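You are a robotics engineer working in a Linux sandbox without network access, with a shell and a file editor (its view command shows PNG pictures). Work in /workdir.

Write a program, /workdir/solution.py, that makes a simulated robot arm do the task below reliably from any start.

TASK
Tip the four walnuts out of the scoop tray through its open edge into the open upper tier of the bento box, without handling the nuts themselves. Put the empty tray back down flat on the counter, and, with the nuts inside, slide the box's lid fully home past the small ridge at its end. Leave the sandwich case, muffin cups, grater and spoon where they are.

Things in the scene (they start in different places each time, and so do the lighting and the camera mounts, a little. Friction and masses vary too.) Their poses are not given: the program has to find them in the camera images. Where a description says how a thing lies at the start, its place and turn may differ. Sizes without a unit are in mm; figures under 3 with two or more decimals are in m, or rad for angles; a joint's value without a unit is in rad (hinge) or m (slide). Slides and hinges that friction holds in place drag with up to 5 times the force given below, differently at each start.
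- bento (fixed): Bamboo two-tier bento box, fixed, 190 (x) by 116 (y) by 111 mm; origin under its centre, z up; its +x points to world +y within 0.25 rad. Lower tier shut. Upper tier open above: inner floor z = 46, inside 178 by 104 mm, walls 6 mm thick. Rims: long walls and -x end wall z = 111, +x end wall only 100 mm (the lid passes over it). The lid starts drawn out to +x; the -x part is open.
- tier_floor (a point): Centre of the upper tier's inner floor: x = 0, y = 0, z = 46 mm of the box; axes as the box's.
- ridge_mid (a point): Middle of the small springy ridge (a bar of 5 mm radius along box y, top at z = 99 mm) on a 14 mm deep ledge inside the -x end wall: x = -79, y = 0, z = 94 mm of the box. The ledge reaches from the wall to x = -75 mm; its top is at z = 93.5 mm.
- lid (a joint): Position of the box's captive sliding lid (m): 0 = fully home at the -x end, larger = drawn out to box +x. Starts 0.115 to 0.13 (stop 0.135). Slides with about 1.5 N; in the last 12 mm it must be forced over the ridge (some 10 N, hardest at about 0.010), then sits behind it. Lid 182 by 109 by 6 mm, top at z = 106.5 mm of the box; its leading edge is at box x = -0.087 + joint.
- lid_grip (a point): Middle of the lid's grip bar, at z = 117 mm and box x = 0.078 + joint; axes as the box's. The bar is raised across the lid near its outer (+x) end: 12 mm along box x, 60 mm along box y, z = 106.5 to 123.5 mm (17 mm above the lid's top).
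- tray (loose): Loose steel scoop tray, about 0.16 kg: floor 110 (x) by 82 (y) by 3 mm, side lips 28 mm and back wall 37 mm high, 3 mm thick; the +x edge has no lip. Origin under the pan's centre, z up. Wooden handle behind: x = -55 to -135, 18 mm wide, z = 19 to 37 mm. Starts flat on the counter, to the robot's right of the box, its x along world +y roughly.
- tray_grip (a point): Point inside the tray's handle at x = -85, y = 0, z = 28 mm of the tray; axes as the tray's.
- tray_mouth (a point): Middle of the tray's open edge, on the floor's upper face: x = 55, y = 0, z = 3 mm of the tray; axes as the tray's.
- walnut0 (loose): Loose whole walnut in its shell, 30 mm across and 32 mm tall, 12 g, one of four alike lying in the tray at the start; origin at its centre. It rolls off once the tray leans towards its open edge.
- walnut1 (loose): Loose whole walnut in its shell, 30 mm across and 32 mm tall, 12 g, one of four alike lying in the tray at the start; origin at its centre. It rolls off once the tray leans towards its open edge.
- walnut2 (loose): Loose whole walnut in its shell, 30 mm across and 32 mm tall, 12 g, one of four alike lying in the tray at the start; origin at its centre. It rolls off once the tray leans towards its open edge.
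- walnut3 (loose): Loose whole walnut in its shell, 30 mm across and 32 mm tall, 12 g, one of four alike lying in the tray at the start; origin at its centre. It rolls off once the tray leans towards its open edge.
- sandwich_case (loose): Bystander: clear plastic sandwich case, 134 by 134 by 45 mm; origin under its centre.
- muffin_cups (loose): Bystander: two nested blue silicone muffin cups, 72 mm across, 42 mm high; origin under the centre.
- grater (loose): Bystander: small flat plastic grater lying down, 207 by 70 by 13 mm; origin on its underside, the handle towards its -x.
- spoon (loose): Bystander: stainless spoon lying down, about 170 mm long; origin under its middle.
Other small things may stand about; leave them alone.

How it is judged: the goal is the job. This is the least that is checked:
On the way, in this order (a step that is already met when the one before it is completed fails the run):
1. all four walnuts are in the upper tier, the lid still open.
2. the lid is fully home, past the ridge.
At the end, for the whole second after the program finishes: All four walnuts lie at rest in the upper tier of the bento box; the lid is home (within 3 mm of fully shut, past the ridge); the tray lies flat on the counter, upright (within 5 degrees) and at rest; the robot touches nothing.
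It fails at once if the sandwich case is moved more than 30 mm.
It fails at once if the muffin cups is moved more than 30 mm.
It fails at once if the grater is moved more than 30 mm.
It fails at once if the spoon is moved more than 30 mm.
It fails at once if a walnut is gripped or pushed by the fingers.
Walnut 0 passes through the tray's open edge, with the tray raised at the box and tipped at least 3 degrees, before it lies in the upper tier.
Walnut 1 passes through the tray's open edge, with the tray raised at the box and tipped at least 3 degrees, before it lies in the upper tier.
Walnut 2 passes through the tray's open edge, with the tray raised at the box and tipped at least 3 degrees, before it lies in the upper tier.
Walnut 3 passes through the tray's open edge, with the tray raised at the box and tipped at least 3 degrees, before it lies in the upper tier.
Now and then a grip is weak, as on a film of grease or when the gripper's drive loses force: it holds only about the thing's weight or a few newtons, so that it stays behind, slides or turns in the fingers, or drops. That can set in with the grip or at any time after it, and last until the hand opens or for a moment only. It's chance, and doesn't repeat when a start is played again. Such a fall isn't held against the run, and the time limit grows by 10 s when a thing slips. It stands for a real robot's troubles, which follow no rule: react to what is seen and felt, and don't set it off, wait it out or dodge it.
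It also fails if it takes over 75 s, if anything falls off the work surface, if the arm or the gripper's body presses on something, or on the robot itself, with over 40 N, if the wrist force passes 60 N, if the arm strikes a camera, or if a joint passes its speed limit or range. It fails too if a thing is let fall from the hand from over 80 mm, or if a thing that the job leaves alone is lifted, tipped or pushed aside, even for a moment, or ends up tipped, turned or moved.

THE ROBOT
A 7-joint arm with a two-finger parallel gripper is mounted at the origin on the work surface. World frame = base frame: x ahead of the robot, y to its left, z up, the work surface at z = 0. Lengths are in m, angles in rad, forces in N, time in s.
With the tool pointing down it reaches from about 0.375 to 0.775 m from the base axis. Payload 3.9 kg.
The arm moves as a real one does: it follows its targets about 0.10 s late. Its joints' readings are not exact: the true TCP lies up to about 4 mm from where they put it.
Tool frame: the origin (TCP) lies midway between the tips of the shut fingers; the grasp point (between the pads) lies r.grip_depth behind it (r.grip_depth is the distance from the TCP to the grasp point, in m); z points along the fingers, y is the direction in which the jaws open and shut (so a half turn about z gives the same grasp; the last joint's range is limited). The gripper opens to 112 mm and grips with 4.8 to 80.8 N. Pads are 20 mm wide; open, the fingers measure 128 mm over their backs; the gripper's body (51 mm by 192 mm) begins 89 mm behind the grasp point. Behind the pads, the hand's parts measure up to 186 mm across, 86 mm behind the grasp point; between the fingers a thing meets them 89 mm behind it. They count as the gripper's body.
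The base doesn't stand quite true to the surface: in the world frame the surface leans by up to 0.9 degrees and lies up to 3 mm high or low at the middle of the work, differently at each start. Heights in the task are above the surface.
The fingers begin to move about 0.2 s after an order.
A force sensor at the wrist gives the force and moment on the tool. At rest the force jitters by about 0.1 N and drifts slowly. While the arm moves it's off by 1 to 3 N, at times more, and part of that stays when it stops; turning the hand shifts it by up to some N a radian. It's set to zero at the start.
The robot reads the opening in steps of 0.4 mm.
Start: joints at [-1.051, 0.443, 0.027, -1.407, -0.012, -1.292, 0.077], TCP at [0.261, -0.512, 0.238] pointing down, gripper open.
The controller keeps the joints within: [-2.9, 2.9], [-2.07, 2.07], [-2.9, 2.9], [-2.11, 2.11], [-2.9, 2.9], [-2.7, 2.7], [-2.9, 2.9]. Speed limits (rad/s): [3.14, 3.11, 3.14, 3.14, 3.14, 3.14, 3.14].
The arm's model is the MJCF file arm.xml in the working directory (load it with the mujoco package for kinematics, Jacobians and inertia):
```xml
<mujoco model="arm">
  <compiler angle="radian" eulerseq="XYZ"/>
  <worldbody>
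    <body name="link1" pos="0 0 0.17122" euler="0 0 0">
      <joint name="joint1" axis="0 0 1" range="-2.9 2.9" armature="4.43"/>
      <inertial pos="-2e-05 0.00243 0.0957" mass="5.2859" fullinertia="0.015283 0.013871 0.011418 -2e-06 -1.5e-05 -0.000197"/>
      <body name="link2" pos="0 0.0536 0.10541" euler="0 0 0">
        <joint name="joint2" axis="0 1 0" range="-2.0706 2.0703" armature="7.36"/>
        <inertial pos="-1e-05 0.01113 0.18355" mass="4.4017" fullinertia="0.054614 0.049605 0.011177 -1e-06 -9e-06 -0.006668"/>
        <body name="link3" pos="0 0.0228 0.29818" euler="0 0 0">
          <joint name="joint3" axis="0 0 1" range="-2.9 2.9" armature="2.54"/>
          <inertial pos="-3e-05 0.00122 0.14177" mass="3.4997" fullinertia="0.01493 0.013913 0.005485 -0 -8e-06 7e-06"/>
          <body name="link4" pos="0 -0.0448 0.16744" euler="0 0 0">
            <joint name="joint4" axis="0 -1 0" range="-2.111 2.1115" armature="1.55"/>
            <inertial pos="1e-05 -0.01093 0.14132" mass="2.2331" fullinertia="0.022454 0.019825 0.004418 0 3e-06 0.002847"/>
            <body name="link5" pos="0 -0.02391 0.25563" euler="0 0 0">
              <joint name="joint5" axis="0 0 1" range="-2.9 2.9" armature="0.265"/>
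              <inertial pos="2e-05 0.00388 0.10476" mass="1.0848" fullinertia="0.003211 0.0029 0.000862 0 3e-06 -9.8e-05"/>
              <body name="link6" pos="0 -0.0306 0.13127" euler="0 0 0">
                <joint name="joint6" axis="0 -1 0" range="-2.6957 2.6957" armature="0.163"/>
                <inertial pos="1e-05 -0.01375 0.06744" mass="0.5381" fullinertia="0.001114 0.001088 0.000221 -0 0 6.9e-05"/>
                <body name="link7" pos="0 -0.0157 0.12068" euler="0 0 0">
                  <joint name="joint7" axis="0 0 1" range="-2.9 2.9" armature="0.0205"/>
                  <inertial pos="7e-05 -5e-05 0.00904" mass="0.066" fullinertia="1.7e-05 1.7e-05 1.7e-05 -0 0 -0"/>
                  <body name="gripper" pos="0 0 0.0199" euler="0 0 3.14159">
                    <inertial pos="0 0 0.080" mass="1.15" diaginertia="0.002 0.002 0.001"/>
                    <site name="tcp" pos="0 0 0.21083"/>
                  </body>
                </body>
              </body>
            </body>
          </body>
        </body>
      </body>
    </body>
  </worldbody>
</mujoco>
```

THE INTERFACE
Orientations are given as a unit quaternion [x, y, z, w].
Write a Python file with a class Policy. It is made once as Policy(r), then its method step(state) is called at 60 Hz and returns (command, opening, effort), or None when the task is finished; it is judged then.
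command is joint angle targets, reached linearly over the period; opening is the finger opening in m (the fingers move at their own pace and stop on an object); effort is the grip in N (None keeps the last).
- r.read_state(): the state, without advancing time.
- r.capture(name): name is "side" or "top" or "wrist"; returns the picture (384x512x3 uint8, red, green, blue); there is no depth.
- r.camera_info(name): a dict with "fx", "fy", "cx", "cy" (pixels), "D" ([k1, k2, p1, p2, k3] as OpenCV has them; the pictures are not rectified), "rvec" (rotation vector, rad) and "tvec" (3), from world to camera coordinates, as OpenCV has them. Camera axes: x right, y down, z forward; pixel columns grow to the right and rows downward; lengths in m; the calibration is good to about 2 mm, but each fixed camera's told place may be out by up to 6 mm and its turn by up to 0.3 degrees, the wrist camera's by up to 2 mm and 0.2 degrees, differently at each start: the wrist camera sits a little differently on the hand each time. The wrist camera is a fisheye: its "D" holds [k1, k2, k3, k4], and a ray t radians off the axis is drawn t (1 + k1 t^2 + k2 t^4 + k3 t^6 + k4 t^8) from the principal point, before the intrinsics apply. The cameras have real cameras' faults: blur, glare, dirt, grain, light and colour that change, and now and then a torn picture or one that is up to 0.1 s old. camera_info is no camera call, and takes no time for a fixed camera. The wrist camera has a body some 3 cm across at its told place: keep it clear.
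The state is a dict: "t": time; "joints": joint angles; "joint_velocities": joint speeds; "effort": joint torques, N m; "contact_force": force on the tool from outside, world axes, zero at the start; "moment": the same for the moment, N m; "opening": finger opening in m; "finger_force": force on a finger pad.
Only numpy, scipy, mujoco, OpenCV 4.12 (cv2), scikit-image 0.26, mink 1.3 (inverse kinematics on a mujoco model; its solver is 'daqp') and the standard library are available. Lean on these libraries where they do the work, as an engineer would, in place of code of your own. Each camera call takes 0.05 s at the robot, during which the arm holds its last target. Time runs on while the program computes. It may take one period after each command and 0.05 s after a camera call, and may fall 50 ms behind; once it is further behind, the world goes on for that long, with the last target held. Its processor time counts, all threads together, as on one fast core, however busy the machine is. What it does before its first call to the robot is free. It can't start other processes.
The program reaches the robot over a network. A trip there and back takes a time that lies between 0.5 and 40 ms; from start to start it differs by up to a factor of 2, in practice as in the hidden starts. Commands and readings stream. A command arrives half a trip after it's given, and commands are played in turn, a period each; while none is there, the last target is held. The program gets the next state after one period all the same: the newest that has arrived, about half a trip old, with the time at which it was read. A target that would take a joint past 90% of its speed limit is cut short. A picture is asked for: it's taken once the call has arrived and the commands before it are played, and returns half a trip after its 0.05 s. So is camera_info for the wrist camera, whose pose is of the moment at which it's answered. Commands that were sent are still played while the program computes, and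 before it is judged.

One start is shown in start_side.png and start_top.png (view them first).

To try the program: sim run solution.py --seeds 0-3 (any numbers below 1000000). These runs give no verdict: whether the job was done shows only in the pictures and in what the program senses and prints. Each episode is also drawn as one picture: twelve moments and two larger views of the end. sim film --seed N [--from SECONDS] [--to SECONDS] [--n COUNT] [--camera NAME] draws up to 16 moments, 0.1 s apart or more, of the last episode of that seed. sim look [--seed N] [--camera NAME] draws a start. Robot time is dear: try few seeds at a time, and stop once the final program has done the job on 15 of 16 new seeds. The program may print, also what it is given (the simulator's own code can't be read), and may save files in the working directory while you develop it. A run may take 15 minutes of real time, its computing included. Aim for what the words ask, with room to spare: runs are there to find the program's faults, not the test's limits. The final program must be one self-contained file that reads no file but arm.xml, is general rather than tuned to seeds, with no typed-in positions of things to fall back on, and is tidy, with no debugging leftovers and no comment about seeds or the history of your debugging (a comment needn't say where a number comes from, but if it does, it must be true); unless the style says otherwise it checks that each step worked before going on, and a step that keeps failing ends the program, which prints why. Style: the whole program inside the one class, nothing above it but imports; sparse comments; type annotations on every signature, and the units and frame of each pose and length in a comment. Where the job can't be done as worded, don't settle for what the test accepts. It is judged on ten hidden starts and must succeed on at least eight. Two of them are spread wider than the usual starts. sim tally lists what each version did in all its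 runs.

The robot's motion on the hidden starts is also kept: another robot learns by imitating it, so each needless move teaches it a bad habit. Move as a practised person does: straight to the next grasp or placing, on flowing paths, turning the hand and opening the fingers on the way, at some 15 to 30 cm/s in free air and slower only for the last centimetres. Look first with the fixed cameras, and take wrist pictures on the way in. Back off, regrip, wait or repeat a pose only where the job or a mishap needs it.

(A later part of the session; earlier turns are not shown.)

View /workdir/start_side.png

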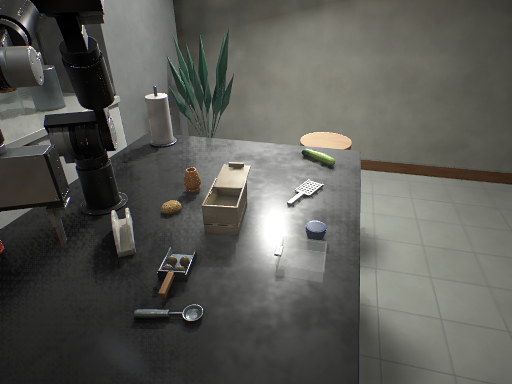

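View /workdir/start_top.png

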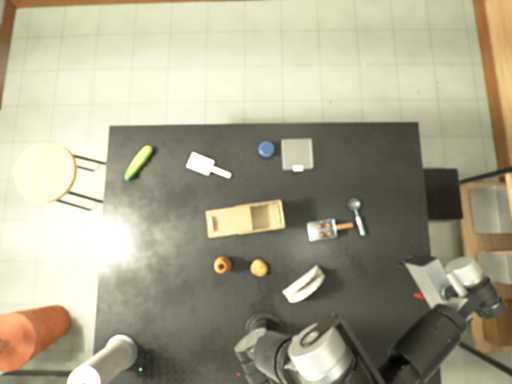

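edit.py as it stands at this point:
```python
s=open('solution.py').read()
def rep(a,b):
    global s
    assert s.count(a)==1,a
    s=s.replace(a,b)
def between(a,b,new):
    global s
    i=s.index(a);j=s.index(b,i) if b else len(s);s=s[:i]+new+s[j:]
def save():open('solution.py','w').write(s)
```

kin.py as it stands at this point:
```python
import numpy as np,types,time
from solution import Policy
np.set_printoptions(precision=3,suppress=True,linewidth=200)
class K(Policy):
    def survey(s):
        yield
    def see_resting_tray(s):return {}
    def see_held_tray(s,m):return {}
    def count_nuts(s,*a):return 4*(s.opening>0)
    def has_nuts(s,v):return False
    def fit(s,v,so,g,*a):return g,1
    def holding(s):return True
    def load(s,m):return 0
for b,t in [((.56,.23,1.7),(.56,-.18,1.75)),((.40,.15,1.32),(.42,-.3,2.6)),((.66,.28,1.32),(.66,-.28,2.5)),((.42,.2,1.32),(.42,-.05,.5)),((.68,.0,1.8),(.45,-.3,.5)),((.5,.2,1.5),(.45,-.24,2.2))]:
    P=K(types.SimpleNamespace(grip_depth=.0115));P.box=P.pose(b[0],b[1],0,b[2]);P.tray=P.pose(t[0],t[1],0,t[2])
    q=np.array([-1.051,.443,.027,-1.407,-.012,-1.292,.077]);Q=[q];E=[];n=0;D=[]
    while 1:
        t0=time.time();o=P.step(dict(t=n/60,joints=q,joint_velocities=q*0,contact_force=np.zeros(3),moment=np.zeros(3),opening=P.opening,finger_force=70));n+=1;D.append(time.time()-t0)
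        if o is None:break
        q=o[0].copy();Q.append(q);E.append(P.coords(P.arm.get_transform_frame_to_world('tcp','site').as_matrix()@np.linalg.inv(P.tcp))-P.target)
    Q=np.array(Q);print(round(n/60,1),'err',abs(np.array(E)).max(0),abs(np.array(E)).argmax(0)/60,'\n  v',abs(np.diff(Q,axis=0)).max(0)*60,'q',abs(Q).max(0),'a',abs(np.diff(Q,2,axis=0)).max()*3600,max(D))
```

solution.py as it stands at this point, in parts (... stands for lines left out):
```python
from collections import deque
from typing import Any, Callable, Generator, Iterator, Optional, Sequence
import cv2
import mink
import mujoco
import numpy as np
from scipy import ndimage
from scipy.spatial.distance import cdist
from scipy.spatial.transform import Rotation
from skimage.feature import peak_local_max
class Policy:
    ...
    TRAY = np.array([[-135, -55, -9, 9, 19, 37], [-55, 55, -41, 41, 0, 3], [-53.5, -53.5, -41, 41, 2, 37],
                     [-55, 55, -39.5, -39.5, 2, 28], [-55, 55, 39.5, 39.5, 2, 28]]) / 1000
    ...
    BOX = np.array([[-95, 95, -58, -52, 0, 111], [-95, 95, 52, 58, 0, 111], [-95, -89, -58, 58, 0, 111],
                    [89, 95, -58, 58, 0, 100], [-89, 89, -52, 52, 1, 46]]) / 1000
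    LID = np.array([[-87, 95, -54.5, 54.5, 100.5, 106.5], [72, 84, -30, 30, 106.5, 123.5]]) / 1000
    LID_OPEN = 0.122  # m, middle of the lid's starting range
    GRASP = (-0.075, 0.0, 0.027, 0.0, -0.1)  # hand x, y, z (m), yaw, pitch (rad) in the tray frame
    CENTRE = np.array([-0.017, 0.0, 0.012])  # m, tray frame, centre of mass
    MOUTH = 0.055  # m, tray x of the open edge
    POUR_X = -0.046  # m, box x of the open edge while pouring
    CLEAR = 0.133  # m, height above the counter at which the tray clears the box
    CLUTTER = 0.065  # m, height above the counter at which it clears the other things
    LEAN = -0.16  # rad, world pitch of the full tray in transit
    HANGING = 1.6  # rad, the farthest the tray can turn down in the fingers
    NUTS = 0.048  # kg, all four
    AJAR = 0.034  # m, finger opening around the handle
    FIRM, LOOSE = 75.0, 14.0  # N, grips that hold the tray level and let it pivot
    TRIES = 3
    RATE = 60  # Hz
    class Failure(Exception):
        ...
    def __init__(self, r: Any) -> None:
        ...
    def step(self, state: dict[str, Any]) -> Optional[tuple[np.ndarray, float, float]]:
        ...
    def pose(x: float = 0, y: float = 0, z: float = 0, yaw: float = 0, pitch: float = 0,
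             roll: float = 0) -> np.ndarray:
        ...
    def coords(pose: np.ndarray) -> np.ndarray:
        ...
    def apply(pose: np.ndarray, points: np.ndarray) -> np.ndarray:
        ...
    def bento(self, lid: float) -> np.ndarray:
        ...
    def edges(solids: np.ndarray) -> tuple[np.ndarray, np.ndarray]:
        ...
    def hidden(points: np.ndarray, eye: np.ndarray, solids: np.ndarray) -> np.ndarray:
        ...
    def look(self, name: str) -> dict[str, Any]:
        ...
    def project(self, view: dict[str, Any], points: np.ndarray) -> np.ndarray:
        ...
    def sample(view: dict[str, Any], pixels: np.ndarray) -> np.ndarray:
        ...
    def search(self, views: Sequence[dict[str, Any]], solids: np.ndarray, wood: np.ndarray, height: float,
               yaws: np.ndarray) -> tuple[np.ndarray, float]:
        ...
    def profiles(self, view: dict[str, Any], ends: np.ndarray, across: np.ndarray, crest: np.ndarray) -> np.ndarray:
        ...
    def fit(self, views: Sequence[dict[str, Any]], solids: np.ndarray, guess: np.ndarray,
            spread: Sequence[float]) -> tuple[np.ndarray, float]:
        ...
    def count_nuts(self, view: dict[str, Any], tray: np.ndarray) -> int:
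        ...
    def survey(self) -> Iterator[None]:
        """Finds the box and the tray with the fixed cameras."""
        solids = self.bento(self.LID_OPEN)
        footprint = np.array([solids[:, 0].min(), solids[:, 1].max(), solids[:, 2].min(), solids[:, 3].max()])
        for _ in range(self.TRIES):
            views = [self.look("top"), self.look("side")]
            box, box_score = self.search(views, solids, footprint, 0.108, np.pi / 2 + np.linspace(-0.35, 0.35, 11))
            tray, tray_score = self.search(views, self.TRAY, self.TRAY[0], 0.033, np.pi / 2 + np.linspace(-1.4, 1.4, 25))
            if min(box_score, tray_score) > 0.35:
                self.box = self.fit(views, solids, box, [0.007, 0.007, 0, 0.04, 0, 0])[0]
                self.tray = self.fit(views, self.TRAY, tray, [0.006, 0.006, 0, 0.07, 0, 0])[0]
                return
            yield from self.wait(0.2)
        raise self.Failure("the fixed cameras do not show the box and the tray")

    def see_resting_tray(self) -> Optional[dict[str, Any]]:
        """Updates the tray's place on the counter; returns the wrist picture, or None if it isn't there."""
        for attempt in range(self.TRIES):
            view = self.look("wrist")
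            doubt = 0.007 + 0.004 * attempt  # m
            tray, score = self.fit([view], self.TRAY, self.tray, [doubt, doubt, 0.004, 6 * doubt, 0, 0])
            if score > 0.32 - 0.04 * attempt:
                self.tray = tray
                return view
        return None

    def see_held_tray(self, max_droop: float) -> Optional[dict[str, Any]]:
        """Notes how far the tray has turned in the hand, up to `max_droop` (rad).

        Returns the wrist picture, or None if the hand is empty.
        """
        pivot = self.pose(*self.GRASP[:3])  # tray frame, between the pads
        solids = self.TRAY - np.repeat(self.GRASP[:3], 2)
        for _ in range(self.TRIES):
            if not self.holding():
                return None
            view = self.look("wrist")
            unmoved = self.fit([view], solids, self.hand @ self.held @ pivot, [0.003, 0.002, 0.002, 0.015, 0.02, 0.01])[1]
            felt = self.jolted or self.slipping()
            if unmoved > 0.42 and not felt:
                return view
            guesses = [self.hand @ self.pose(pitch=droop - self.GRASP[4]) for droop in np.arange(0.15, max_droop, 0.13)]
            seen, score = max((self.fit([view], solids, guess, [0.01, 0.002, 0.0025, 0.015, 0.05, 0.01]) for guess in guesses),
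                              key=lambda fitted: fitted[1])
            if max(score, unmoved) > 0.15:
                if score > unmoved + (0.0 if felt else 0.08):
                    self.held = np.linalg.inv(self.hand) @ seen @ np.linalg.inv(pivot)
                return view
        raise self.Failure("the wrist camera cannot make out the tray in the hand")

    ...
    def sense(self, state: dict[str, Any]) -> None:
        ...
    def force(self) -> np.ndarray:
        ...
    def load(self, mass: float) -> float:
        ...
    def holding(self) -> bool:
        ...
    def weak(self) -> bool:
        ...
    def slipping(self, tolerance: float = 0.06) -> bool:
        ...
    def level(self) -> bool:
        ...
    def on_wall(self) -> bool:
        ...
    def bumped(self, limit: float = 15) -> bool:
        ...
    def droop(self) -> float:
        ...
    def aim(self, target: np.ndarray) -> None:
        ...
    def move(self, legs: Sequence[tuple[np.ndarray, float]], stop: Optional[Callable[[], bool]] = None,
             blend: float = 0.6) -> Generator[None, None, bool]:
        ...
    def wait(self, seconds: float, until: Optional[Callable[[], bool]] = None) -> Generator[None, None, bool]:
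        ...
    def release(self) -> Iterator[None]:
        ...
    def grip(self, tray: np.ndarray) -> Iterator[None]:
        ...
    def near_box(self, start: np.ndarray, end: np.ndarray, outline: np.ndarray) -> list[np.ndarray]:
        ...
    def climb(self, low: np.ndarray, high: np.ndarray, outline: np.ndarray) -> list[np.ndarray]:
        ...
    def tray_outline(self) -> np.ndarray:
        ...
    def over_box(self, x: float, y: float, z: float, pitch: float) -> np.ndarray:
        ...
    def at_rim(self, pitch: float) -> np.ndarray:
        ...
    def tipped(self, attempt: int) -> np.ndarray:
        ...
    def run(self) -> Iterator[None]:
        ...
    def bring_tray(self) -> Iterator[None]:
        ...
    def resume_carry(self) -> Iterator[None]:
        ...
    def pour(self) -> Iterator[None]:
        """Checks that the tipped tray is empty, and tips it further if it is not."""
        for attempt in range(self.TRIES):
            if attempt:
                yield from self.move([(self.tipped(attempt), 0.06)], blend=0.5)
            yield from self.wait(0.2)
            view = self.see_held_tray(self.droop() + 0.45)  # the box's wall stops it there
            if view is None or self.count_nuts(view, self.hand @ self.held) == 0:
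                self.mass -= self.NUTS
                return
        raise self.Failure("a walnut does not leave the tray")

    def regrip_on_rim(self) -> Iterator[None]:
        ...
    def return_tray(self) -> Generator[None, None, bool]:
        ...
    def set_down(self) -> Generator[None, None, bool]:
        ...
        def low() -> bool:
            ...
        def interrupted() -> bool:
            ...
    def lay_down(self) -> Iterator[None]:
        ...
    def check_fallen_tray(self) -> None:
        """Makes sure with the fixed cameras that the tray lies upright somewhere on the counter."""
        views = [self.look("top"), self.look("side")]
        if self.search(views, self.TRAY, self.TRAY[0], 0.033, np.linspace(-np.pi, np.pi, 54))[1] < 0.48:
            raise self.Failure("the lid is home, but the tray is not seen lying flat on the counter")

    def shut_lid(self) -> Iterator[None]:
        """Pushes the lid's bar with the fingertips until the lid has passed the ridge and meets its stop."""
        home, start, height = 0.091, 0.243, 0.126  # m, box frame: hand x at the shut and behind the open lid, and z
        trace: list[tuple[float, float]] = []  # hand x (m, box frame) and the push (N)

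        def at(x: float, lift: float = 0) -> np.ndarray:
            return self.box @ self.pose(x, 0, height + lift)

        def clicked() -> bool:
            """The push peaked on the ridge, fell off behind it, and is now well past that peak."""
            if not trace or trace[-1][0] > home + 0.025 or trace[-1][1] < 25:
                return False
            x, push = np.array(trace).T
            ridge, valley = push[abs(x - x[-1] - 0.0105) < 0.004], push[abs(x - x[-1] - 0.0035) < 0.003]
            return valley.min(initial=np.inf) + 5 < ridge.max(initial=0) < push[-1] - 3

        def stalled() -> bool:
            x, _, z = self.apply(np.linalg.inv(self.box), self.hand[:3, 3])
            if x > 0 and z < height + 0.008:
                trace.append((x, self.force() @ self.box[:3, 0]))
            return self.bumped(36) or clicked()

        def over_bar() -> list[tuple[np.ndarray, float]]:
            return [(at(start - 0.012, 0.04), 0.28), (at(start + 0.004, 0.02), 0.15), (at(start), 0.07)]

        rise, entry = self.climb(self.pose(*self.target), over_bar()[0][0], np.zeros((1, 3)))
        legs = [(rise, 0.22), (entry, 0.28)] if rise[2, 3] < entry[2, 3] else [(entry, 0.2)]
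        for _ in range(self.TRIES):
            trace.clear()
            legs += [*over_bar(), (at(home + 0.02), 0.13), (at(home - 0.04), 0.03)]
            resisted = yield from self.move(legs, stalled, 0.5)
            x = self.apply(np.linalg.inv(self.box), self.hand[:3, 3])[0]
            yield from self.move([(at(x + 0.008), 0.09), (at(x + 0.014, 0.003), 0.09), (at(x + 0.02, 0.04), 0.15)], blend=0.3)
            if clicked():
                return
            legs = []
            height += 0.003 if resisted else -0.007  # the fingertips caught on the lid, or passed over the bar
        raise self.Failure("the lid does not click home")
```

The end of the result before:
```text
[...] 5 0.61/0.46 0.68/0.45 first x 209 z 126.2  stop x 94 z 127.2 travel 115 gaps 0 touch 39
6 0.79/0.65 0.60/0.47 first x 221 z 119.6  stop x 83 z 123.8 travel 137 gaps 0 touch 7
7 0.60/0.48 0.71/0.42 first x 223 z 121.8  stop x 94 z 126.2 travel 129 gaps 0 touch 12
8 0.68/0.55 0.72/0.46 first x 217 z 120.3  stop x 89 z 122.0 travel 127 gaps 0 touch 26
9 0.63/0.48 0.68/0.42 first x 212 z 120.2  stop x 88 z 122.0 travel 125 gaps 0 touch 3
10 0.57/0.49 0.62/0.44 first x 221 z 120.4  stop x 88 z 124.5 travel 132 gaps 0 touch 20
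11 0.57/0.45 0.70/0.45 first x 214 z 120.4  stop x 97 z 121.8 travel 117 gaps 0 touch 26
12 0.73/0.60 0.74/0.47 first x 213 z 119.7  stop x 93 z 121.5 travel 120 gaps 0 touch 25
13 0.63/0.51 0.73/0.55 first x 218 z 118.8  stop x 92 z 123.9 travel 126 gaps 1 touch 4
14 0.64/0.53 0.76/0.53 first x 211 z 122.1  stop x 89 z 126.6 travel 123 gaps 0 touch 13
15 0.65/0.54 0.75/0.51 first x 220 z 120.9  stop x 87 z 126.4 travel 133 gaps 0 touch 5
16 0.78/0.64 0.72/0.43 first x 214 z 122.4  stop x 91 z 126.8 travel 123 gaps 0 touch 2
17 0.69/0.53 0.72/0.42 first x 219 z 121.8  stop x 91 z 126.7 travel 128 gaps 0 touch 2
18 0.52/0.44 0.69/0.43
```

```bash
cd /workdir; python - <<'E'
from edit import *
rep("0.091, 0.243, 0.126","0.091, 0.243, 0.127")
rep("(at(start + 0.004, 0.02), 0.15), (at(start), 0.07)","(at(start + 0.004, 0.022), 0.15), (at(start, 0.004), 0.07)")
rep("""        for _ in range(self.TRIES):
            views = [""","""        for attempt in range(self.TRIES):
            views = [""")
rep("min(box_score, tray_score) > 0.35","min(box_score + 0.05, tray_score) > 0.52 - 0.06 * attempt")
rep("54))[1] < 0.48","54))[1] < 0.52")
save()
E
sed -n '1,85p;255,700p' solution.py; awk 'length>120{print FILENAME":"NR": "length}' solution.py
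```

```text
from collections import deque
from typing import Any, Callable, Generator, Iterator, Optional, Sequence

import cv2
import mink
import mujoco
import numpy as np
from scipy import ndimage
from scipy.spatial.distance import cdist
from scipy.spatial.transform import Rotation
from skimage.feature import peak_local_max


class Policy:
    """Tips the walnuts from the scoop tray into the bento box, puts the tray back and shuts the lid.

    Units are m, rad, s, N and N m. A pose is a 4x4 matrix, in the world frame unless noted.
    The hand frame lies at the grasp point: x towards the wrist camera, z up the fingers.
    Positive pitch lowers a frame's +x end.
    """

    # Cuboids (x0, x1, y0, y1, z0, z1), mm scaled to m. Tray frame: handle, floor, three sheet walls.
    TRAY = np.array([[-135, -55, -9, 9, 19, 37], [-55, 55, -41, 41, 0, 3], [-53.5, -53.5, -41, 41, 2, 37],
                     [-55, 55, -39.5, -39.5, 2, 28], [-55, 55, 39.5, 39.5, 2, 28]]) / 1000
    # Box frame: four walls and the lower tier; then the lid and its bar when home.
    BOX = np.array([[-95, 95, -58, -52, 0, 111], [-95, 95, 52, 58, 0, 111], [-95, -89, -58, 58, 0, 111],
                    [89, 95, -58, 58, 0, 100], [-89, 89, -52, 52, 1, 46]]) / 1000
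    LID = np.array([[-87, 95, -54.5, 54.5, 100.5, 106.5], [72, 84, -30, 30, 106.5, 123.5]]) / 1000
    LID_OPEN = 0.122  # m, middle of the lid's starting range
    GRASP = (-0.075, 0.0, 0.027, 0.0, -0.1)  # hand x, y, z (m), yaw, pitch (rad) in the tray frame
    CENTRE = np.array([-0.017, 0.0, 0.012])  # m, tray frame, centre of mass
    MOUTH = 0.055  # m, tray x of the open edge
    POUR_X = -0.046  # m, box x of the open edge while pouring
    CLEAR = 0.133  # m, height above the counter at which the tray clears the box
    CLUTTER = 0.065  # m, height above the counter at which it clears the other things
    LEAN = -0.16  # rad, world pitch of the full tray in transit
    HANGING = 1.6  # rad, the farthest the tray can turn down in the fingers
    NUTS = 0.048  # kg, all four
    AJAR = 0.034  # m, finger opening around the handle
    FIRM, LOOSE = 75.0, 14.0  # N, grips that hold the tray level and let it pivot
    TRIES = 3
    RATE = 60  # Hz

    class Failure(Exception):
        """A step that cannot be completed."""

    def __init__(self, r: Any) -> None:
        cv2.setNumThreads(1)
        self.r = r
        self.random = np.random.default_rng(0)
        model = mujoco.MjModel.from_xml_path("arm.xml")
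        model.jnt_range[3, 1] = -0.35  # rad, keeps the elbow bent
        self.arm, self.sensed = mink.Configuration(model), mink.Configuration(model)
        self.reach = mink.FrameTask("tcp", "site", position_cost=1.0, orientation_cost=0.1)
        self.posture = mink.PostureTask(model, np.array([0, 0, 0.015, 0, 0.01, 0, 0.005]), gain=0.03)
        self.posture.set_target(np.zeros(7))
        self.limits = [mink.ConfigurationLimit(model, gain=0.1, min_distance_from_limits=0.05),
                       mink.VelocityLimit(model, {f"joint{i}": 2.2 for i in range(1, 8)})]
        self.tcp = self.pose(z=-r.grip_depth, roll=np.pi)  # hand frame
        self.state: dict[str, Any] = {}
        self.recent: deque[dict[str, Any]] = deque(maxlen=6)
        self.hand = np.eye(4)  # as measured
        self.target = np.zeros(6)  # commanded hand pose, as in `coords`
        self.stride = np.zeros(6)  # its change over the last period
        self.opening, self.effort = self.AJAR, self.FIRM
        self.box, self.tray = np.eye(4), np.eye(4)  # the tray's pose is its place on the counter
        self.held = np.eye(4)  # tray pose in the hand frame
        self.mass, self.tare = 0.165 + self.NUTS, 0.0  # kg of tray and contents, N m of sensor offset
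        self.jolted = False  # whether the present grip has been felt to give
        self.nut_colour = 0.0
        self.carried = 0  # nuts last seen in the tray before it was tipped
        self.job = self.run()

    def step(self, state: dict[str, Any]) -> Optional[tuple[np.ndarray, float, float]]:
        """Joint targets (rad), opening (m) and grip (N), or None when finished."""
        self.sense(state)
        try:
            next(self.job)
        except StopIteration:
            return None
        except self.Failure as reason:
            print(f"Stopped: {reason}")
            return None
        return self.arm.q, self.opening, self.effort

            mean, scatter = best, np.diag((width * spread) ** 2)
            for count in (first, 500, 300, 200, 200, 200):
                trials = self.random.multivariate_normal(mean, scatter, count)
                columns = np.clip((trials - best) @ slope + table.shape[1] / 2, 0, table.shape[1] - 1).astype(int)
                score = table[np.arange(len(table)), columns] @ weight / np.sqrt(20 * weight.sum())
                elite = np.argsort(0.003 * ((trials / spread) ** 2).sum(1) - score)[:20]
                mean, scatter, merit = trials[elite[:5]].mean(0), 1.3 * np.cov(trials[elite].T), score[elite[0]]
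            best = mean
        return guess @ self.pose(*best), float(merit)

    def count_nuts(self, view: dict[str, Any], tray: np.ndarray) -> int:
        """Counts the spots in the tray (world pose) that are as brown as the nuts in the first picture."""
        spots = np.dstack(np.meshgrid(np.arange(-50, 42, 2), np.arange(-32, 33, 2), 18, indexing="ij"))  # mm, tray frame
        colour = np.log(self.sample(view, self.project(view, self.apply(tray, spots / 1000))) + 0.01)
        warm = colour[..., 0] - colour[..., 2]
        glare = colour[..., 2] > np.log(view["light"][..., 2].max()) - 0.15
        brown = ndimage.uniform_filter(np.where(glare, 0, warm - np.percentile(warm, 20)), 9)
        self.nut_colour = self.nut_colour or float(brown[4:-4, 4:-4].max())
        peaks = peak_local_max(brown[4:-4, 4:-4], min_distance=11, threshold_abs=0.55 * self.nut_colour,
                               footprint=np.ones((5, 5)), exclude_border=False, p_norm=2)
        return len(peaks)

    def survey(self) -> Iterator[None]:
        """Finds the box and the tray with the fixed cameras."""
        solids = self.bento(self.LID_OPEN)
        footprint = np.array([solids[:, 0].min(), solids[:, 1].max(), solids[:, 2].min(), solids[:, 3].max()])
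        for attempt in range(self.TRIES):
            views = [self.look("top"), self.look("side")]
            box, box_score = self.search(views, solids, footprint, 0.108, np.pi / 2 + np.linspace(-0.35, 0.35, 11))
            tray, tray_score = self.search(views, self.TRAY, self.TRAY[0], 0.033, np.pi / 2 + np.linspace(-1.4, 1.4, 25))
            if min(box_score + 0.05, tray_score) > 0.52 - 0.06 * attempt:
                self.box = self.fit(views, solids, box, [0.007, 0.007, 0, 0.04, 0, 0])[0]
                self.tray = self.fit(views, self.TRAY, tray, [0.006, 0.006, 0, 0.07, 0, 0])[0]
                return
            yield from self.wait(0.2)
        raise self.Failure("the fixed cameras do not show the box and the tray")

    def see_resting_tray(self) -> Optional[dict[str, Any]]:
        """Updates the tray's place on the counter; returns the wrist picture, or None if it isn't there."""
        for attempt in range(self.TRIES):
            view = self.look("wrist")
            doubt = 0.007 + 0.004 * attempt  # m
            tray, score = self.fit([view], self.TRAY, self.tray, [doubt, doubt, 0.004, 6 * doubt, 0, 0])
            if score > 0.32 - 0.04 * attempt:
                self.tray = tray
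                return view
        return None

    def see_held_tray(self, max_droop: float) -> Optional[dict[str, Any]]:
        """Notes how far the tray has turned in the hand, up to `max_droop` (rad).

        Returns the wrist picture, or None if the hand is empty.
        """
        pivot = self.pose(*self.GRASP[:3])  # tray frame, between the pads
        solids = self.TRAY - np.repeat(self.GRASP[:3], 2)
        for _ in range(self.TRIES):
            if not self.holding():
                return None
            view = self.look("wrist")
            unmoved = self.fit([view], solids, self.hand @ self.held @ pivot, [0.003, 0.002, 0.002, 0.015, 0.02, 0.01])[1]
            felt = self.jolted or self.slipping()
            if unmoved > 0.42 and not felt:
                return view
            guesses = [self.hand @ self.pose(pitch=droop - self.GRASP[4]) for droop in np.arange(0.15, max_droop, 0.13)]
            seen, score = max((self.fit([view], solids, guess, [0.01, 0.002, 0.0025, 0.015, 0.05, 0.01]) for guess in guesses),
                              key=lambda fitted: fitted[1])
            if max(score, unmoved) > 0.15:
                if score > unmoved + (0.0 if felt else 0.08):
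                    self.held = np.linalg.inv(self.hand) @ seen @ np.linalg.inv(pivot)
                return view
        raise self.Failure("the wrist camera cannot make out the tray in the hand")

    # ---- Feeling and moving ----

    def sense(self, state: dict[str, Any]) -> None:
        self.state = state
        self.sensed.update(np.array(state["joints"]))
        tcp = self.sensed.get_transform_frame_to_world("tcp", "site").as_matrix()
        self.hand = tcp @ np.linalg.inv(self.tcp)
        speeds = (self.sensed.get_frame_jacobian("tcp", "site") @ state["joint_velocities"]).reshape(2, 3)
        self.jolted |= self.weak()
        self.recent.append({**state, "axes": self.hand[:3, :3], "twist": speeds @ tcp[:3, :3].T})

    def force(self) -> np.ndarray:
        """Smoothed force on the tool (N, world axes)."""
        return np.mean([state["contact_force"] for state in self.recent][-3:], axis=0)

    def load(self, mass: float) -> float:
        """Moment about the jaw axis (N m) that the hand and a firmly held tray of `mass` (kg) don't account for."""
        first, last = self.recent[0], self.recent[-1]
        axes, moment = (np.mean([state[key] for state in self.recent], axis=0) for key in ("axes", "moment"))
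        linear, angular = (last["twist"] - first["twist"]) / max(last["t"] - first["t"], 1 / self.RATE)
        lever = self.apply(self.held, self.CENTRE) - [0, 0, 0.228]  # m, from the sensor, hand axes
        first_moment, inertia = mass * lever + [0, 0, -0.11], 0.013  # kg m and kg m^2, with the hand's own
        expected = np.cross((linear + [0, 0, 9.81]) @ axes, first_moment) + inertia * angular @ axes
        return float((moment @ axes - expected)[1] - self.tare)

    def holding(self) -> bool:
        return 0.013 < self.state["opening"] < 0.026  # m

    def weak(self) -> bool:
        return not self.holding() or self.state["finger_force"] < 0.85 * self.FIRM

    def slipping(self, tolerance: float = 0.06) -> bool:
        """Whether the grip has weakened or the raised tray's moment is off by more than `tolerance` (N m)."""
        raised = self.hand[2, 3] > (self.tray @ np.linalg.inv(self.held))[2, 3] + 0.007
        excess = self.load(self.mass) if raised else 0.0
        self.mass += 0.025 * excess * (self.load(0) - self.load(1))  # slowly learns the tray's mass
        self.jolted |= abs(excess) > tolerance
        return self.weak() or abs(excess) > tolerance

    def level(self) -> bool:
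        """Whether the held tray is still commanded not to lean towards its open edge."""
        return (self.pose(*self.target) @ self.held)[2, 0] > -0.01

    def on_wall(self) -> bool:
        """Whether the tray has sunk in the fingers until its floor lies on the box's end wall."""
        x, y, z = self.apply(np.linalg.inv(self.hand @ self.held) @ self.box, np.array([-0.089, 0, 0.111]))  # m, tray frame
        return self.droop() > 0.1 and abs(x) < self.MOUTH and abs(y) < 0.02 and abs(z) < 0.01

    def bumped(self, limit: float = 15) -> bool:
        """Whether the force on the tool exceeds `limit` (N)."""
        return np.linalg.norm(self.force()) > limit

    def droop(self) -> float:
        """How far the tray has turned down in the fingers (rad)."""
        return float(np.arctan2(-self.held[2, 0], self.held[0, 0]) + self.GRASP[4])

    def aim(self, target: np.ndarray) -> None:
        """Steers the joints towards a hand pose (world frame, as in `coords`)."""
        self.target, self.stride = target, target - self.target
        self.reach.set_target(mink.SE3.from_matrix(self.pose(*target) @ self.tcp))
        period = 1 / self.RATE
        rates = mink.solve_ik(self.arm, [self.reach, self.posture], period, "daqp", damping=2e-3, limits=self.limits)
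        self.arm.integrate_inplace(rates, period)

    def move(self, legs: Sequence[tuple[np.ndarray, float]], stop: Optional[Callable[[], bool]] = None,
             blend: float = 0.6) -> Generator[None, None, bool]:
        """Flows through (world hand pose, m/s) legs, rounding corners over `blend` s. True if `stop` cut it short."""
        path = [self.target]
        for pose, speed in legs:
            change = self.coords(pose) - path[-1]
            seconds = max(np.linalg.norm(change[:3]) / speed, abs(change[3]) / 1.7, 0.13 * abs(change[4]) / speed)
            path += list(np.linspace(path[-1], path[-1] + change, int(seconds * self.RATE) + 2)[1:])
        half = int(blend * self.RATE / 2)
        window = np.sqrt(np.hanning(2 * half + 3)[1:-1])
        padded = np.pad(path, [(half, half), (0, 0)], "edge")
        for target in ndimage.convolve1d(padded, window / window.sum(), axis=0, mode="nearest")[1:]:
            if stop and stop():
                return True
            self.aim(target)
            yield
        return False

    def wait(self, seconds: float, until: Optional[Callable[[], bool]] = None) -> Generator[None, None, bool]:
        for _ in range(round(seconds * self.RATE)):
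            if until and until():
                return True
            self.aim(self.target)
            yield
        return False

    def release(self) -> Iterator[None]:
        self.opening = self.AJAR
        if not (yield from self.wait(2.0, lambda: self.state["opening"] > self.AJAR - 0.007)):
            raise self.Failure("the fingers do not open")

    def grip(self, tray: np.ndarray) -> Iterator[None]:
        """Shuts the fingers on the handle of the tray resting at a world pose."""
        self.held = np.linalg.inv(self.pose(*self.GRASP))
        yield from self.move([(tray @ self.pose(*self.GRASP), 0.12)], blend=0.4)
        self.opening, self.effort = 0.0, self.FIRM
        yield from self.wait(0.15)
        self.tare += self.load(0)
        yield from self.wait(0.7, lambda: self.state["finger_force"] > 0.9 * self.FIRM)
        self.jolted = False

    def near_box(self, start: np.ndarray, end: np.ndarray, outline: np.ndarray) -> list[np.ndarray]:
        """Those world hand poses on the line from `start` to `end` that bring `outline` (m, hand frame) near the box."""
        near = []
        for way in np.linspace(self.coords(start), self.coords(end), 13):
            x, y, _ = self.apply(np.linalg.inv(self.box) @ self.pose(*way), outline).T
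            if np.hypot(np.minimum(x + 0.095, 0), np.maximum(abs(y) - 0.058, 0)).min() < 0.05:
                near.append(self.pose(*way))
        return near

    def climb(self, low: np.ndarray, high: np.ndarray, outline: np.ndarray) -> list[np.ndarray]:
        """Two world hand poses between `low` and `high` that take `outline` (m, hand frame) over clutter and box."""
        entry = [*self.near_box(low, high, outline), high.copy()][0]
        entry[2, 3] = high[2, 3]
        return [self.pose(z=self.CLUTTER) @ low, entry]

    def tray_outline(self) -> np.ndarray:
        """Points across the held tray (m, hand frame)."""
        return self.apply(self.held, np.mgrid[-0.135:0.055:7j, -0.041:0.041:3j, 0:1].reshape(3, -1).T)

    def over_box(self, x: float, y: float, z: float, pitch: float) -> np.ndarray:
        """World hand pose that puts the tray's open edge at x, y, z (m, box frame) with `pitch` (rad)."""
        return self.box @ self.pose(x, y, z, 0, pitch) @ self.pose(-self.MOUTH) @ np.linalg.inv(self.held)

    def at_rim(self, pitch: float) -> np.ndarray:
        """World hand pose with the tray above the box's end wall, leaning back by `pitch` (rad)."""
        return self.over_box(self.POUR_X, 0, self.CLEAR, 0) @ self.pose(pitch=pitch)

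    def tipped(self, attempt: int) -> np.ndarray:
        """World hand pose with the open edge at the rim's height, steeper at each attempt."""
        return self.over_box(self.POUR_X, 0, 0.111, 0.52 + 0.17 * attempt)

    # ---- The job ----

    def run(self) -> Iterator[None]:
        self.arm.update(np.array(self.state["joints"]))
        self.target = self.coords(self.hand)
        yield from self.survey()
        yield from self.bring_tray()
        yield from self.pour()
        placed = yield from self.return_tray()
        yield from self.shut_lid()
        if not placed:
            self.check_fallen_tray()
        if self.carried < 4:
            raise self.Failure(f"the lid is home, but only {self.carried} walnuts were seen in the tray before pouring")
        print("Done: four walnuts poured, tray flat on the counter, lid home.")

    def bring_tray(self) -> Iterator[None]:
        """Takes the tray by its handle, carries it to the box and tips it there, in one sweep."""
        grasp = self.tray @ self.pose(*self.GRASP)
        yield from self.move([(self.pose(z=0.09) @ grasp, 0.28), (self.pose(z=0.05) @ grasp, 0.2)])
        for attempt in range(2 * self.TRIES):
            yield from self.wait(0.05)
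            surveyed, view = self.tray, self.see_resting_tray()
            if view is None:
                raise self.Failure("the wrist camera does not find the tray on the counter")
            self.carried = self.count_nuts(view, self.tray)
            if self.carried == 0:
                raise self.Failure("the walnuts have rolled out of the tray")
            if attempt == 0:  # much of the fixed cameras' error is common to tray and box
                self.box = self.pose(*(0.6 * (self.tray - surveyed)[:3, 3])) @ self.box
            yield from self.grip(self.tray)

            # A slow lift-off shows a weak grip before the tray can lean enough to lose a nut.
            grasp = self.pose(*self.target)
            lifted = self.pose(z=0.01) @ grasp @ self.pose(pitch=self.LEAN / 2)
            rise, entry = self.climb(lifted @ self.pose(pitch=self.LEAN / 2), self.at_rim(self.LEAN), self.tray_outline())
            legs = [(lifted, 0.03), (rise, 0.25), (entry, 0.25), (self.at_rim(self.LEAN / 2), 0.25), (self.tipped(0), 0.07)]
            if not (yield from self.move(legs, lambda: self.level() and self.slipping(0.075 + 0.01 * attempt))):
                return
            print("The grip slipped with the tray full.")
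            if np.linalg.norm((self.hand - grasp)[:3, 3]) > 0.05:
                yield from self.resume_carry()
                return
            gap = min(self.target[2] - grasp[2, 3], 0.008)  # m, lowered slowly
            yield from self.move([(self.pose(z=gap) @ grasp, 0.3), (self.pose(z=0.001) @ grasp, 0.04)], blend=0.15)
            yield from self.release()
        raise self.Failure("the fingers cannot keep hold of the handle")

    def resume_carry(self) -> Iterator[None]:
        """After a slip in the air: leans the tray back to keep the nuts in, then goes on to the box."""
        x, y, _ = self.apply(np.linalg.inv(self.box) @ self.pose(*self.target) @ self.held, np.array([self.MOUTH, 0, 0]))
        if x > self.POUR_X - 0.025 and abs(y) < 0.025:  # m, box frame: the nuts can only fall into the box
            yield from self.move([(self.tipped(0), 0.1)], blend=0.3)
            return
        stride, recoil = self.stride, np.array([0, 0, 0.01, 0, -0.2, 0])
        for left in np.linspace(1, 0, 15):
            self.aim(self.target + left * stride + recoil * np.sin(np.pi * left) ** 2 / 7)
            yield
        yield from self.wait(0.3)
        view = self.see_held_tray(self.HANGING)
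        self.carried = self.count_nuts(view, self.hand @ self.held) if view is not None and self.droop() < 0.7 else 0
        if self.carried > 0:
            here, above = self.pose(*self.target), self.at_rim(self.LEAN / 2)
            here[2, 3] = above[2, 3]
            if (yield from self.move([(here, 0.2), (above, 0.2), (self.tipped(0), 0.07)], self.bumped, 0.4)):
                raise self.Failure("the slipped tray ran into something on the way to the box")
            return
        if view is not None:
            yield from self.lay_down()
        raise self.Failure("the tray slipped on the way and spilled the walnuts, which may not be handled")

    def pour(self) -> Iterator[None]:
        """Checks that the tipped tray is empty, and tips it further if it is not."""
        for attempt in range(self.TRIES):
            if attempt:
                yield from self.move([(self.tipped(attempt), 0.06)], blend=0.5)
            yield from self.wait(0.2)
            view = self.see_held_tray(self.droop() + 0.45)  # the box's wall stops it there
            if view is None or self.count_nuts(view, self.hand @ self.held) == 0:
                self.mass -= self.NUTS
                return
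        raise self.Failure("a walnut does not leave the tray")

    def regrip_on_rim(self) -> Iterator[None]:
        """Rests a slipping tray across a corner of the box's rim and takes a fresh grip."""
        side = 0.038  # m, box y
        yield from self.move([(self.over_box(-0.04, 0, 0.121, -0.12), 0.08), (self.over_box(-0.025, side, 0.123, -0.12), 0.06),
                              (self.over_box(0.008, side, 0.112, 0), 0.05)], self.bumped, 0.3)
        yield from self.release()
        yield from self.wait(0.1)
        tray, score = self.fit([self.look("wrist")], self.TRAY, self.hand @ self.held, [0.008, 0.004, 0.005, 0.04, 0.04, 0.02])
        if score > 0.3:
            yield from self.grip(tray)
            yield from self.move([(self.pose(z=0.025) @ self.pose(*self.target), 0.1)], blend=0.3)

    def return_tray(self) -> Generator[None, None, bool]:
        """Brings the tray back to where it was taken from. True if it is then seen lying there."""
        for _ in range(self.TRIES):
            if not self.holding():
                print("The tray fell from the hand.")
                yield from self.release()
                return False
            if self.on_wall():
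                print("The tray has slipped onto the box's wall.")
                yield from self.regrip_on_rim()
            elif self.droop() > 0.35 or self.weak():
                break
            if (yield from self.set_down()):
                return self.see_resting_tray() is not None
            print("The grip slipped with the tray empty.")
            yield from self.wait(0.4)
            self.see_held_tray(self.HANGING)
            if self.hand[2, 3] < self.CLEAR and self.holding():
                break
        yield from self.lay_down()
        return self.see_resting_tray() is not None

    def set_down(self) -> Generator[None, None, bool]:
        """Carries the tray level to its place and lets go on contact. False if it slips on the way."""
        down = self.tray @ np.linalg.inv(self.held)
        x, y, _, yaw, pitch, _ = self.coords(self.pose(*self.target) @ self.held @ self.pose(self.MOUTH))
        clear = self.pose(x, y, self.box[2, 3] + self.CLEAR, yaw) @ self.pose(-self.MOUTH - 0.04 * pitch) @ np.linalg.inv(self.held)
        rise, entry = self.climb(down, clear, self.tray_outline())
        legs = [(clear, 0.1), (entry, 0.25), (rise, 0.25), (self.pose(z=0.025) @ down, 0.2),
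                (self.pose(z=0.005) @ down, 0.07), (self.pose(z=-0.008) @ down, 0.012)]

        def low() -> bool:
            return self.hand[2, 3] < down[2, 3] + 0.012  # m

        def interrupted() -> bool:
            return self.force()[2] > -0.5 and self.load(self.mass) < -0.12 if low() else self.slipping()

        if (yield from self.move(legs, interrupted, 0.5)) and not low():
            return False
        self.target[2] = self.hand[2, 3]
        yield from self.release()
        return True

    def lay_down(self) -> Iterator[None]:
        """Puts a drooping tray's open edge on the counter, lowers the handle about it and lets go."""
        droop = self.droop()
        lean = 0.0 if droop < 0.15 else max(min(droop, 1.25), droop - 0.5)  # rad, tray pitch at touchdown
        hinge = self.tray @ self.pose(self.MOUTH)
        arc = [hinge @ self.pose(pitch=pitch) @ self.pose(-self.MOUTH) @ np.linalg.inv(self.held) @ self.pose(pitch=lean - pitch)
               for pitch in np.linspace(lean, 0, 9)]
        here = self.pose(*self.target)
        clearance = self.CLEAR if self.near_box(here, arc[0], self.tray_outline()) else self.CLUTTER
        above = self.pose(z=clearance) @ arc[0]
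        legs = [(self.pose(z=0.015) @ arc[0], 0.15), (arc[0], 0.04)]
        if np.linalg.norm((here - above)[:2, 3]) > 0.01:
            here[2, 3] = above[2, 3]
            legs = [(here, 0.15), (above, 0.18), *legs]
        yield from self.move(legs, lambda: self.bumped() or not self.holding(), 0.4)
        self.effort = self.LOOSE
        yield from self.wait(0.4, lambda: not self.bumped())
        yield from self.move([(way, 0.09) for way in arc[1:]], lambda: self.bumped(25) or not self.holding(), 0.5)
        yield from self.release()
        yield from self.wait(0.1)

    def check_fallen_tray(self) -> None:
        """Makes sure with the fixed cameras that the tray lies upright somewhere on the counter."""
        views = [self.look("top"), self.look("side")]
        if self.search(views, self.TRAY, self.TRAY[0], 0.033, np.linspace(-np.pi, np.pi, 54))[1] < 0.52:
            raise self.Failure("the lid is home, but the tray is not seen lying flat on the counter")

    def shut_lid(self) -> Iterator[None]:
        """Pushes the lid's bar with the fingertips until the lid has passed the ridge and meets its stop."""
        home, start, height = 0.091, 0.243, 0.127  # m, box frame: hand x at the shut and behind the open lid, and z
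        trace: list[tuple[float, float]] = []  # hand x (m, box frame) and the push (N)

        def at(x: float, lift: float = 0) -> np.ndarray:
            return self.box @ self.pose(x, 0, height + lift)

        def clicked() -> bool:
            """The push peaked on the ridge, fell off behind it, and is now well past that peak."""
            if not trace or trace[-1][0] > home + 0.025 or trace[-1][1] < 25:
                return False
            x, push = np.array(trace).T
            ridge, valley = push[abs(x - x[-1] - 0.0105) < 0.004], push[abs(x - x[-1] - 0.0035) < 0.003]
            return valley.min(initial=np.inf) + 5 < ridge.max(initial=0) < push[-1] - 3

        def stalled() -> bool:
            x, _, z = self.apply(np.linalg.inv(self.box), self.hand[:3, 3])
            if x > 0 and z < height + 0.008:
                trace.append((x, self.force() @ self.box[:3, 0]))
            return self.bumped(36) or clicked()

        def over_bar() -> list[tuple[np.ndarray, float]]:
            return [(at(start - 0.012, 0.04), 0.28), (at(start + 0.004, 0.022), 0.15), (at(start, 0.004), 0.07)]

        rise, entry = self.climb(self.pose(*self.target), over_bar()[0][0], np.zeros((1, 3)))
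        legs = [(rise, 0.22), (entry, 0.28)] if rise[2, 3] < entry[2, 3] else [(entry, 0.2)]
        for _ in range(self.TRIES):
            trace.clear()
            legs += [*over_bar(), (at(home + 0.02), 0.13), (at(home - 0.04), 0.03)]
            resisted = yield from self.move(legs, stalled, 0.5)
            x = self.apply(np.linalg.inv(self.box), self.hand[:3, 3])[0]
            yield from self.move([(at(x + 0.008), 0.09), (at(x + 0.014, 0.003), 0.09), (at(x + 0.02, 0.04), 0.15)], blend=0.3)
            if clicked():
                return
            legs = []
            height += 0.003 if resisted else -0.007  # the fingertips caught on the lid, or passed over the bar
        raise self.Failure("the lid does not click home")
solution.py:267: 121
solution.py:284: 121
solution.py:314: 122
solution.py:319: 127
solution.py:372: 124
solution.py:433: 121
solution.py:498: 122
solution.py:499: 124
solution.py:513: 121
solution.py:549: 127
solution.py:553: 127
solution.py:584: 132
solution.py:606: 129
solution.py:660: 126
```

```bash
cd /workdir; python - <<'E'
from edit import *
between("    def on_wall","    def bumped",'''    def slipped_at_box(self) -> bool:
        """Whether the tray is over the box's end wall and is weakly held or has sunk onto it."""
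        wall = np.array([-0.089, 0, 0.111])  # m, box frame
        x, y, z = self.apply(np.linalg.inv(self.hand @ self.held) @ self.box, wall)  # m, tray frame
        return abs(x) < self.MOUTH and abs(y) < 0.02 and (self.weak() or (self.droop() > 0.1 and abs(z) < 0.01))

''')
rep("""self.on_wall():
                print("The tray has slipped onto the box's wall.")""","""self.slipped_at_box():
                print("Taking a fresh grip at the box.")""")
rep("            here[2, 3] = above[2, 3]\n            legs =","            here[2, 3] += clearance - self.apply(here, self.tray_outline())[:, 2].min()\n            legs =")
rep("""        spots = np.dstack(np.meshgrid(np.arange(-50, 42, 2), np.arange(-32, 33, 2), 18, indexing="ij"))  # mm, tray frame
""","""        spots = np.dstack(np.mgrid[-50:42:2, -32:33:2, 18:19])  # mm, tray frame
""")
rep("""            box, box_score = self.search(views, solids, footprint, 0.108, np.pi / 2 + np.linspace(-0.35, 0.35, 11))
            tray, tray_score = self.search(views, self.TRAY, self.TRAY[0], 0.033, np.pi / 2 + np.linspace(-1.4, 1.4, 25))
""","""            box, box_score = self.search(views, solids, footprint, 0.108, left + np.linspace(-0.35, 0.35, 11))
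            tray, tray_score = self.search(views, self.TRAY, self.TRAY[0], 0.033, left + np.linspace(-1.4, 1.4, 25))
""")
rep("        solids = self.bento(self.LID_OPEN)\n","        left = np.pi / 2  # rad, yaw of world +y\n        solids = self.bento(self.LID_OPEN)\n")
rep("""            unmoved = self.fit([view], solids, self.hand @ self.held @ pivot, [0.003, 0.002, 0.002, 0.015, 0.02, 0.01])[1]""","""            unmoved = self.fit([view], solids, self.hand @ self.held @ pivot, narrow)[1]""")
rep("""            guesses = [self.hand @ self.pose(pitch=droop - self.GRASP[4]) for droop in np.arange(0.15, max_droop, 0.13)]
            seen, score = max((self.fit([view], solids, guess, [0.01, 0.002, 0.0025, 0.015, 0.05, 0.01]) for guess in guesses),
                              key=lambda fitted: fitted[1])
""","""            turned = [self.fit([view], solids, self.hand @ self.pose(pitch=droop - self.GRASP[4]), wide)
                      for droop in np.arange(0.15, max_droop, 0.13)]
            seen, score = max(turned, key=lambda fitted: fitted[1])
""")
rep("""        solids = self.TRAY - np.repeat(self.GRASP[:3], 2)
""","""        solids = self.TRAY - np.repeat(self.GRASP[:3], 2)
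        narrow = [0.003, 0.002, 0.002, 0.015, 0.02, 0.01]  # spreads about the pivot, m and rad
        wide = [0.01, 0.002, 0.0025, 0.015, 0.05, 0.01]
""")
rep("Those world hand poses on the line from","World hand poses on the line from")
rep("""            rise, entry = self.climb(lifted @ self.pose(pitch=self.LEAN / 2), self.at_rim(self.LEAN), self.tray_outline())
            legs = [(lifted, 0.03), (rise, 0.25), (entry, 0.25), (self.at_rim(self.LEAN / 2), 0.25), (self.tipped(0), 0.07)]
""","""            leaning = lifted @ self.pose(pitch=self.LEAN / 2)
            rise, entry = self.climb(leaning, self.at_rim(self.LEAN), self.tray_outline())
            legs = [(lifted, 0.03), (rise, 0.25), (entry, 0.25), (self.at_rim(self.LEAN / 2), 0.25),
                    (self.tipped(0), 0.07)]
""")
rep("""        x, y, _ = self.apply(np.linalg.inv(self.box) @ self.pose(*self.target) @ self.held, np.array([self.MOUTH, 0, 0]))
""","""        x, y = (np.linalg.inv(self.box) @ self.pose(*self.target) @ self.held @ self.pose(self.MOUTH))[:2, 3]
""")
rep("np.array([0, 0, 0.01, 0, -0.2, 0])\n","np.array([0, 0, 0.01, 0, -0.2, 0])  # m and rad, world frame\n")
rep("""        yield from self.move([(self.over_box(-0.04, 0, 0.121, -0.12), 0.08), (self.over_box(-0.025, side, 0.123, -0.12), 0.06),
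""","""        yield from self.move([(self.over_box(-0.04, 0, 0.121, -0.12), 0.08),
                              (self.over_box(-0.025, side, 0.123, -0.12), 0.06),
""")
rep("""        tray, score = self.fit([self.look("wrist")], self.TRAY, self.hand @ self.held, [0.008, 0.004, 0.005, 0.04, 0.04, 0.02])
        if score > 0.3:""","""        spread = [0.008, 0.004, 0.005, 0.04, 0.04, 0.02]  # m and rad, tray frame
        tray, score = self.fit([self.look("wrist")], self.TRAY, self.hand @ self.held, spread)
        if score > 0.22:""")
rep("""        clear = self.pose(x, y, self.box[2, 3] + self.CLEAR, yaw) @ self.pose(-self.MOUTH - 0.04 * pitch) @ np.linalg.inv(self.held)
""","""        mouth = self.pose(x, y, self.box[2, 3] + self.CLEAR, yaw)  # world frame, raised and levelled
        clear = mouth @ self.pose(-self.MOUTH - 0.04 * pitch) @ np.linalg.inv(self.held)
""")
rep("""        hinge = self.tray @ self.pose(self.MOUTH)
        arc = [hinge @ self.pose(pitch=pitch) @ self.pose(-self.MOUTH) @ np.linalg.inv(self.held) @ self.pose(pitch=lean - pitch)
""","""        hinge = self.tray @ self.pose(self.MOUTH)  # world frame
        hand = np.linalg.inv(self.held @ self.pose(self.MOUTH))  # frame of the open edge
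        arc = [hinge @ self.pose(pitch=pitch) @ hand @ self.pose(pitch=lean - pitch)
""")
rep("""            yield from self.move([(at(x + 0.008), 0.09), (at(x + 0.014, 0.003), 0.09), (at(x + 0.02, 0.04), 0.15)], blend=0.3)
""","""            away = [(at(x + 0.008), 0.09), (at(x + 0.014, 0.003), 0.09), (at(x + 0.02, 0.04), 0.15)]
            yield from self.move(away, blend=0.3)
""")
rep("""lift: float = 0) -> np.ndarray:
""",'''lift: float = 0) -> np.ndarray:
            """World hand pose at box `x`, `lift` above the pushing height (m)."""
''')
save()
E
awk 'length>120{print NR": "length}' solution.py; python kin.py | grep -c err; cp solution.py final_a.py; sim run solution.py --seeds 100-107
```

```text
6
seed 100: ran (18.04 s, 0.31 s of it while the program computed)
  peaks (forces smoothed over 0.04 s; joint_speed as a share of its limit): {'wrist_N': 32.38, 'joint_speed': 0.31}
  printed:
    Done: four walnuts poured, tray flat on the counter, lid home.
seed 101: ran (18.07 s, 0.38 s of it while the program computed)
  peaks (forces smoothed over 0.04 s; joint_speed as a share of its limit): {'wrist_N': 31.84, 'joint_speed': 0.36}
  printed:
    Done: four walnuts poured, tray flat on the counter, lid home.
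seed 102: ran (18.57 s, 0.38 s of it while the program computed)
  peaks (forces smoothed over 0.04 s; joint_speed as a share of its limit): {'wrist_N': 31.36, 'joint_speed': 0.42}
  printed:
    Done: four walnuts poured, tray flat on the counter, lid home.
seed 103: ran (19.08 s, 0.37 s of it while the program computed)
  peaks (forces smoothed over 0.04 s; joint_speed as a share of its limit): {'wrist_N': 31.37, 'joint_speed': 0.37}
  printed:
    Done: four walnuts poured, tray flat on the counter, lid home.
seed 104: ran (19.68 s, 0.38 s of it while the program computed)
  peaks (forces smoothed over 0.04 s; joint_speed as a share of its limit): {'wrist_N': 32.28, 'joint_speed': 0.39}
  printed:
    The grip slipped with the tray full.
    Done: four walnuts poured, tray flat on the counter, lid home.
seed 105: ran (25.14 s, 0.88 s of it while the program computed)
  peaks (forces smoothed over 0.04 s; joint_speed as a share of its limit): {'wrist_N': 32.0, 'joint_speed': 0.38}
  printed:
    The grip slipped with the tray empty.
    Taking a fresh grip at the box.
    Done: four walnuts poured, tray flat on the counter, lid home.
seed 106: ran (19.38 s, 0.39 s of it while the program computed)
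  peaks (forces smoothed over 0.04 s; joint_speed as a share of its limit): {'wrist_N': 31.76, 'joint_speed': 0.38}
  printed:
    Done: four walnuts poured, tray flat on the counter, lid home.
seed 107: ran (17.5 s, 0.4 s of it while the program computed)
  peaks (forces smoothed over 0.04 s; joint_speed as a share of its limit): {'wrist_N': 33.03, 'joint_speed': 0.36}
  printed:
    Done: four walnuts poured, tray flat on the counter, lid home.
seed 100 drawn, picture: /workdir/pics/film_53_100.png
seed 101 drawn, picture: /workdir/pics/film_53_101.png
seed 102 drawn, picture: /workdir/pics/film_53_102.png
seed 103 drawn, picture: /workdir/pics/film_53_103.png
seed 104 drawn, picture: /workdir/pics/film_53_104.png
seed 105 drawn, picture: /workdir/pics/film_53_105.png
seed 106 drawn, picture: /workdir/pics/film_53_106.png
seed 107 drawn, picture: /workdir/pics/film_53_107.png
8 run
```

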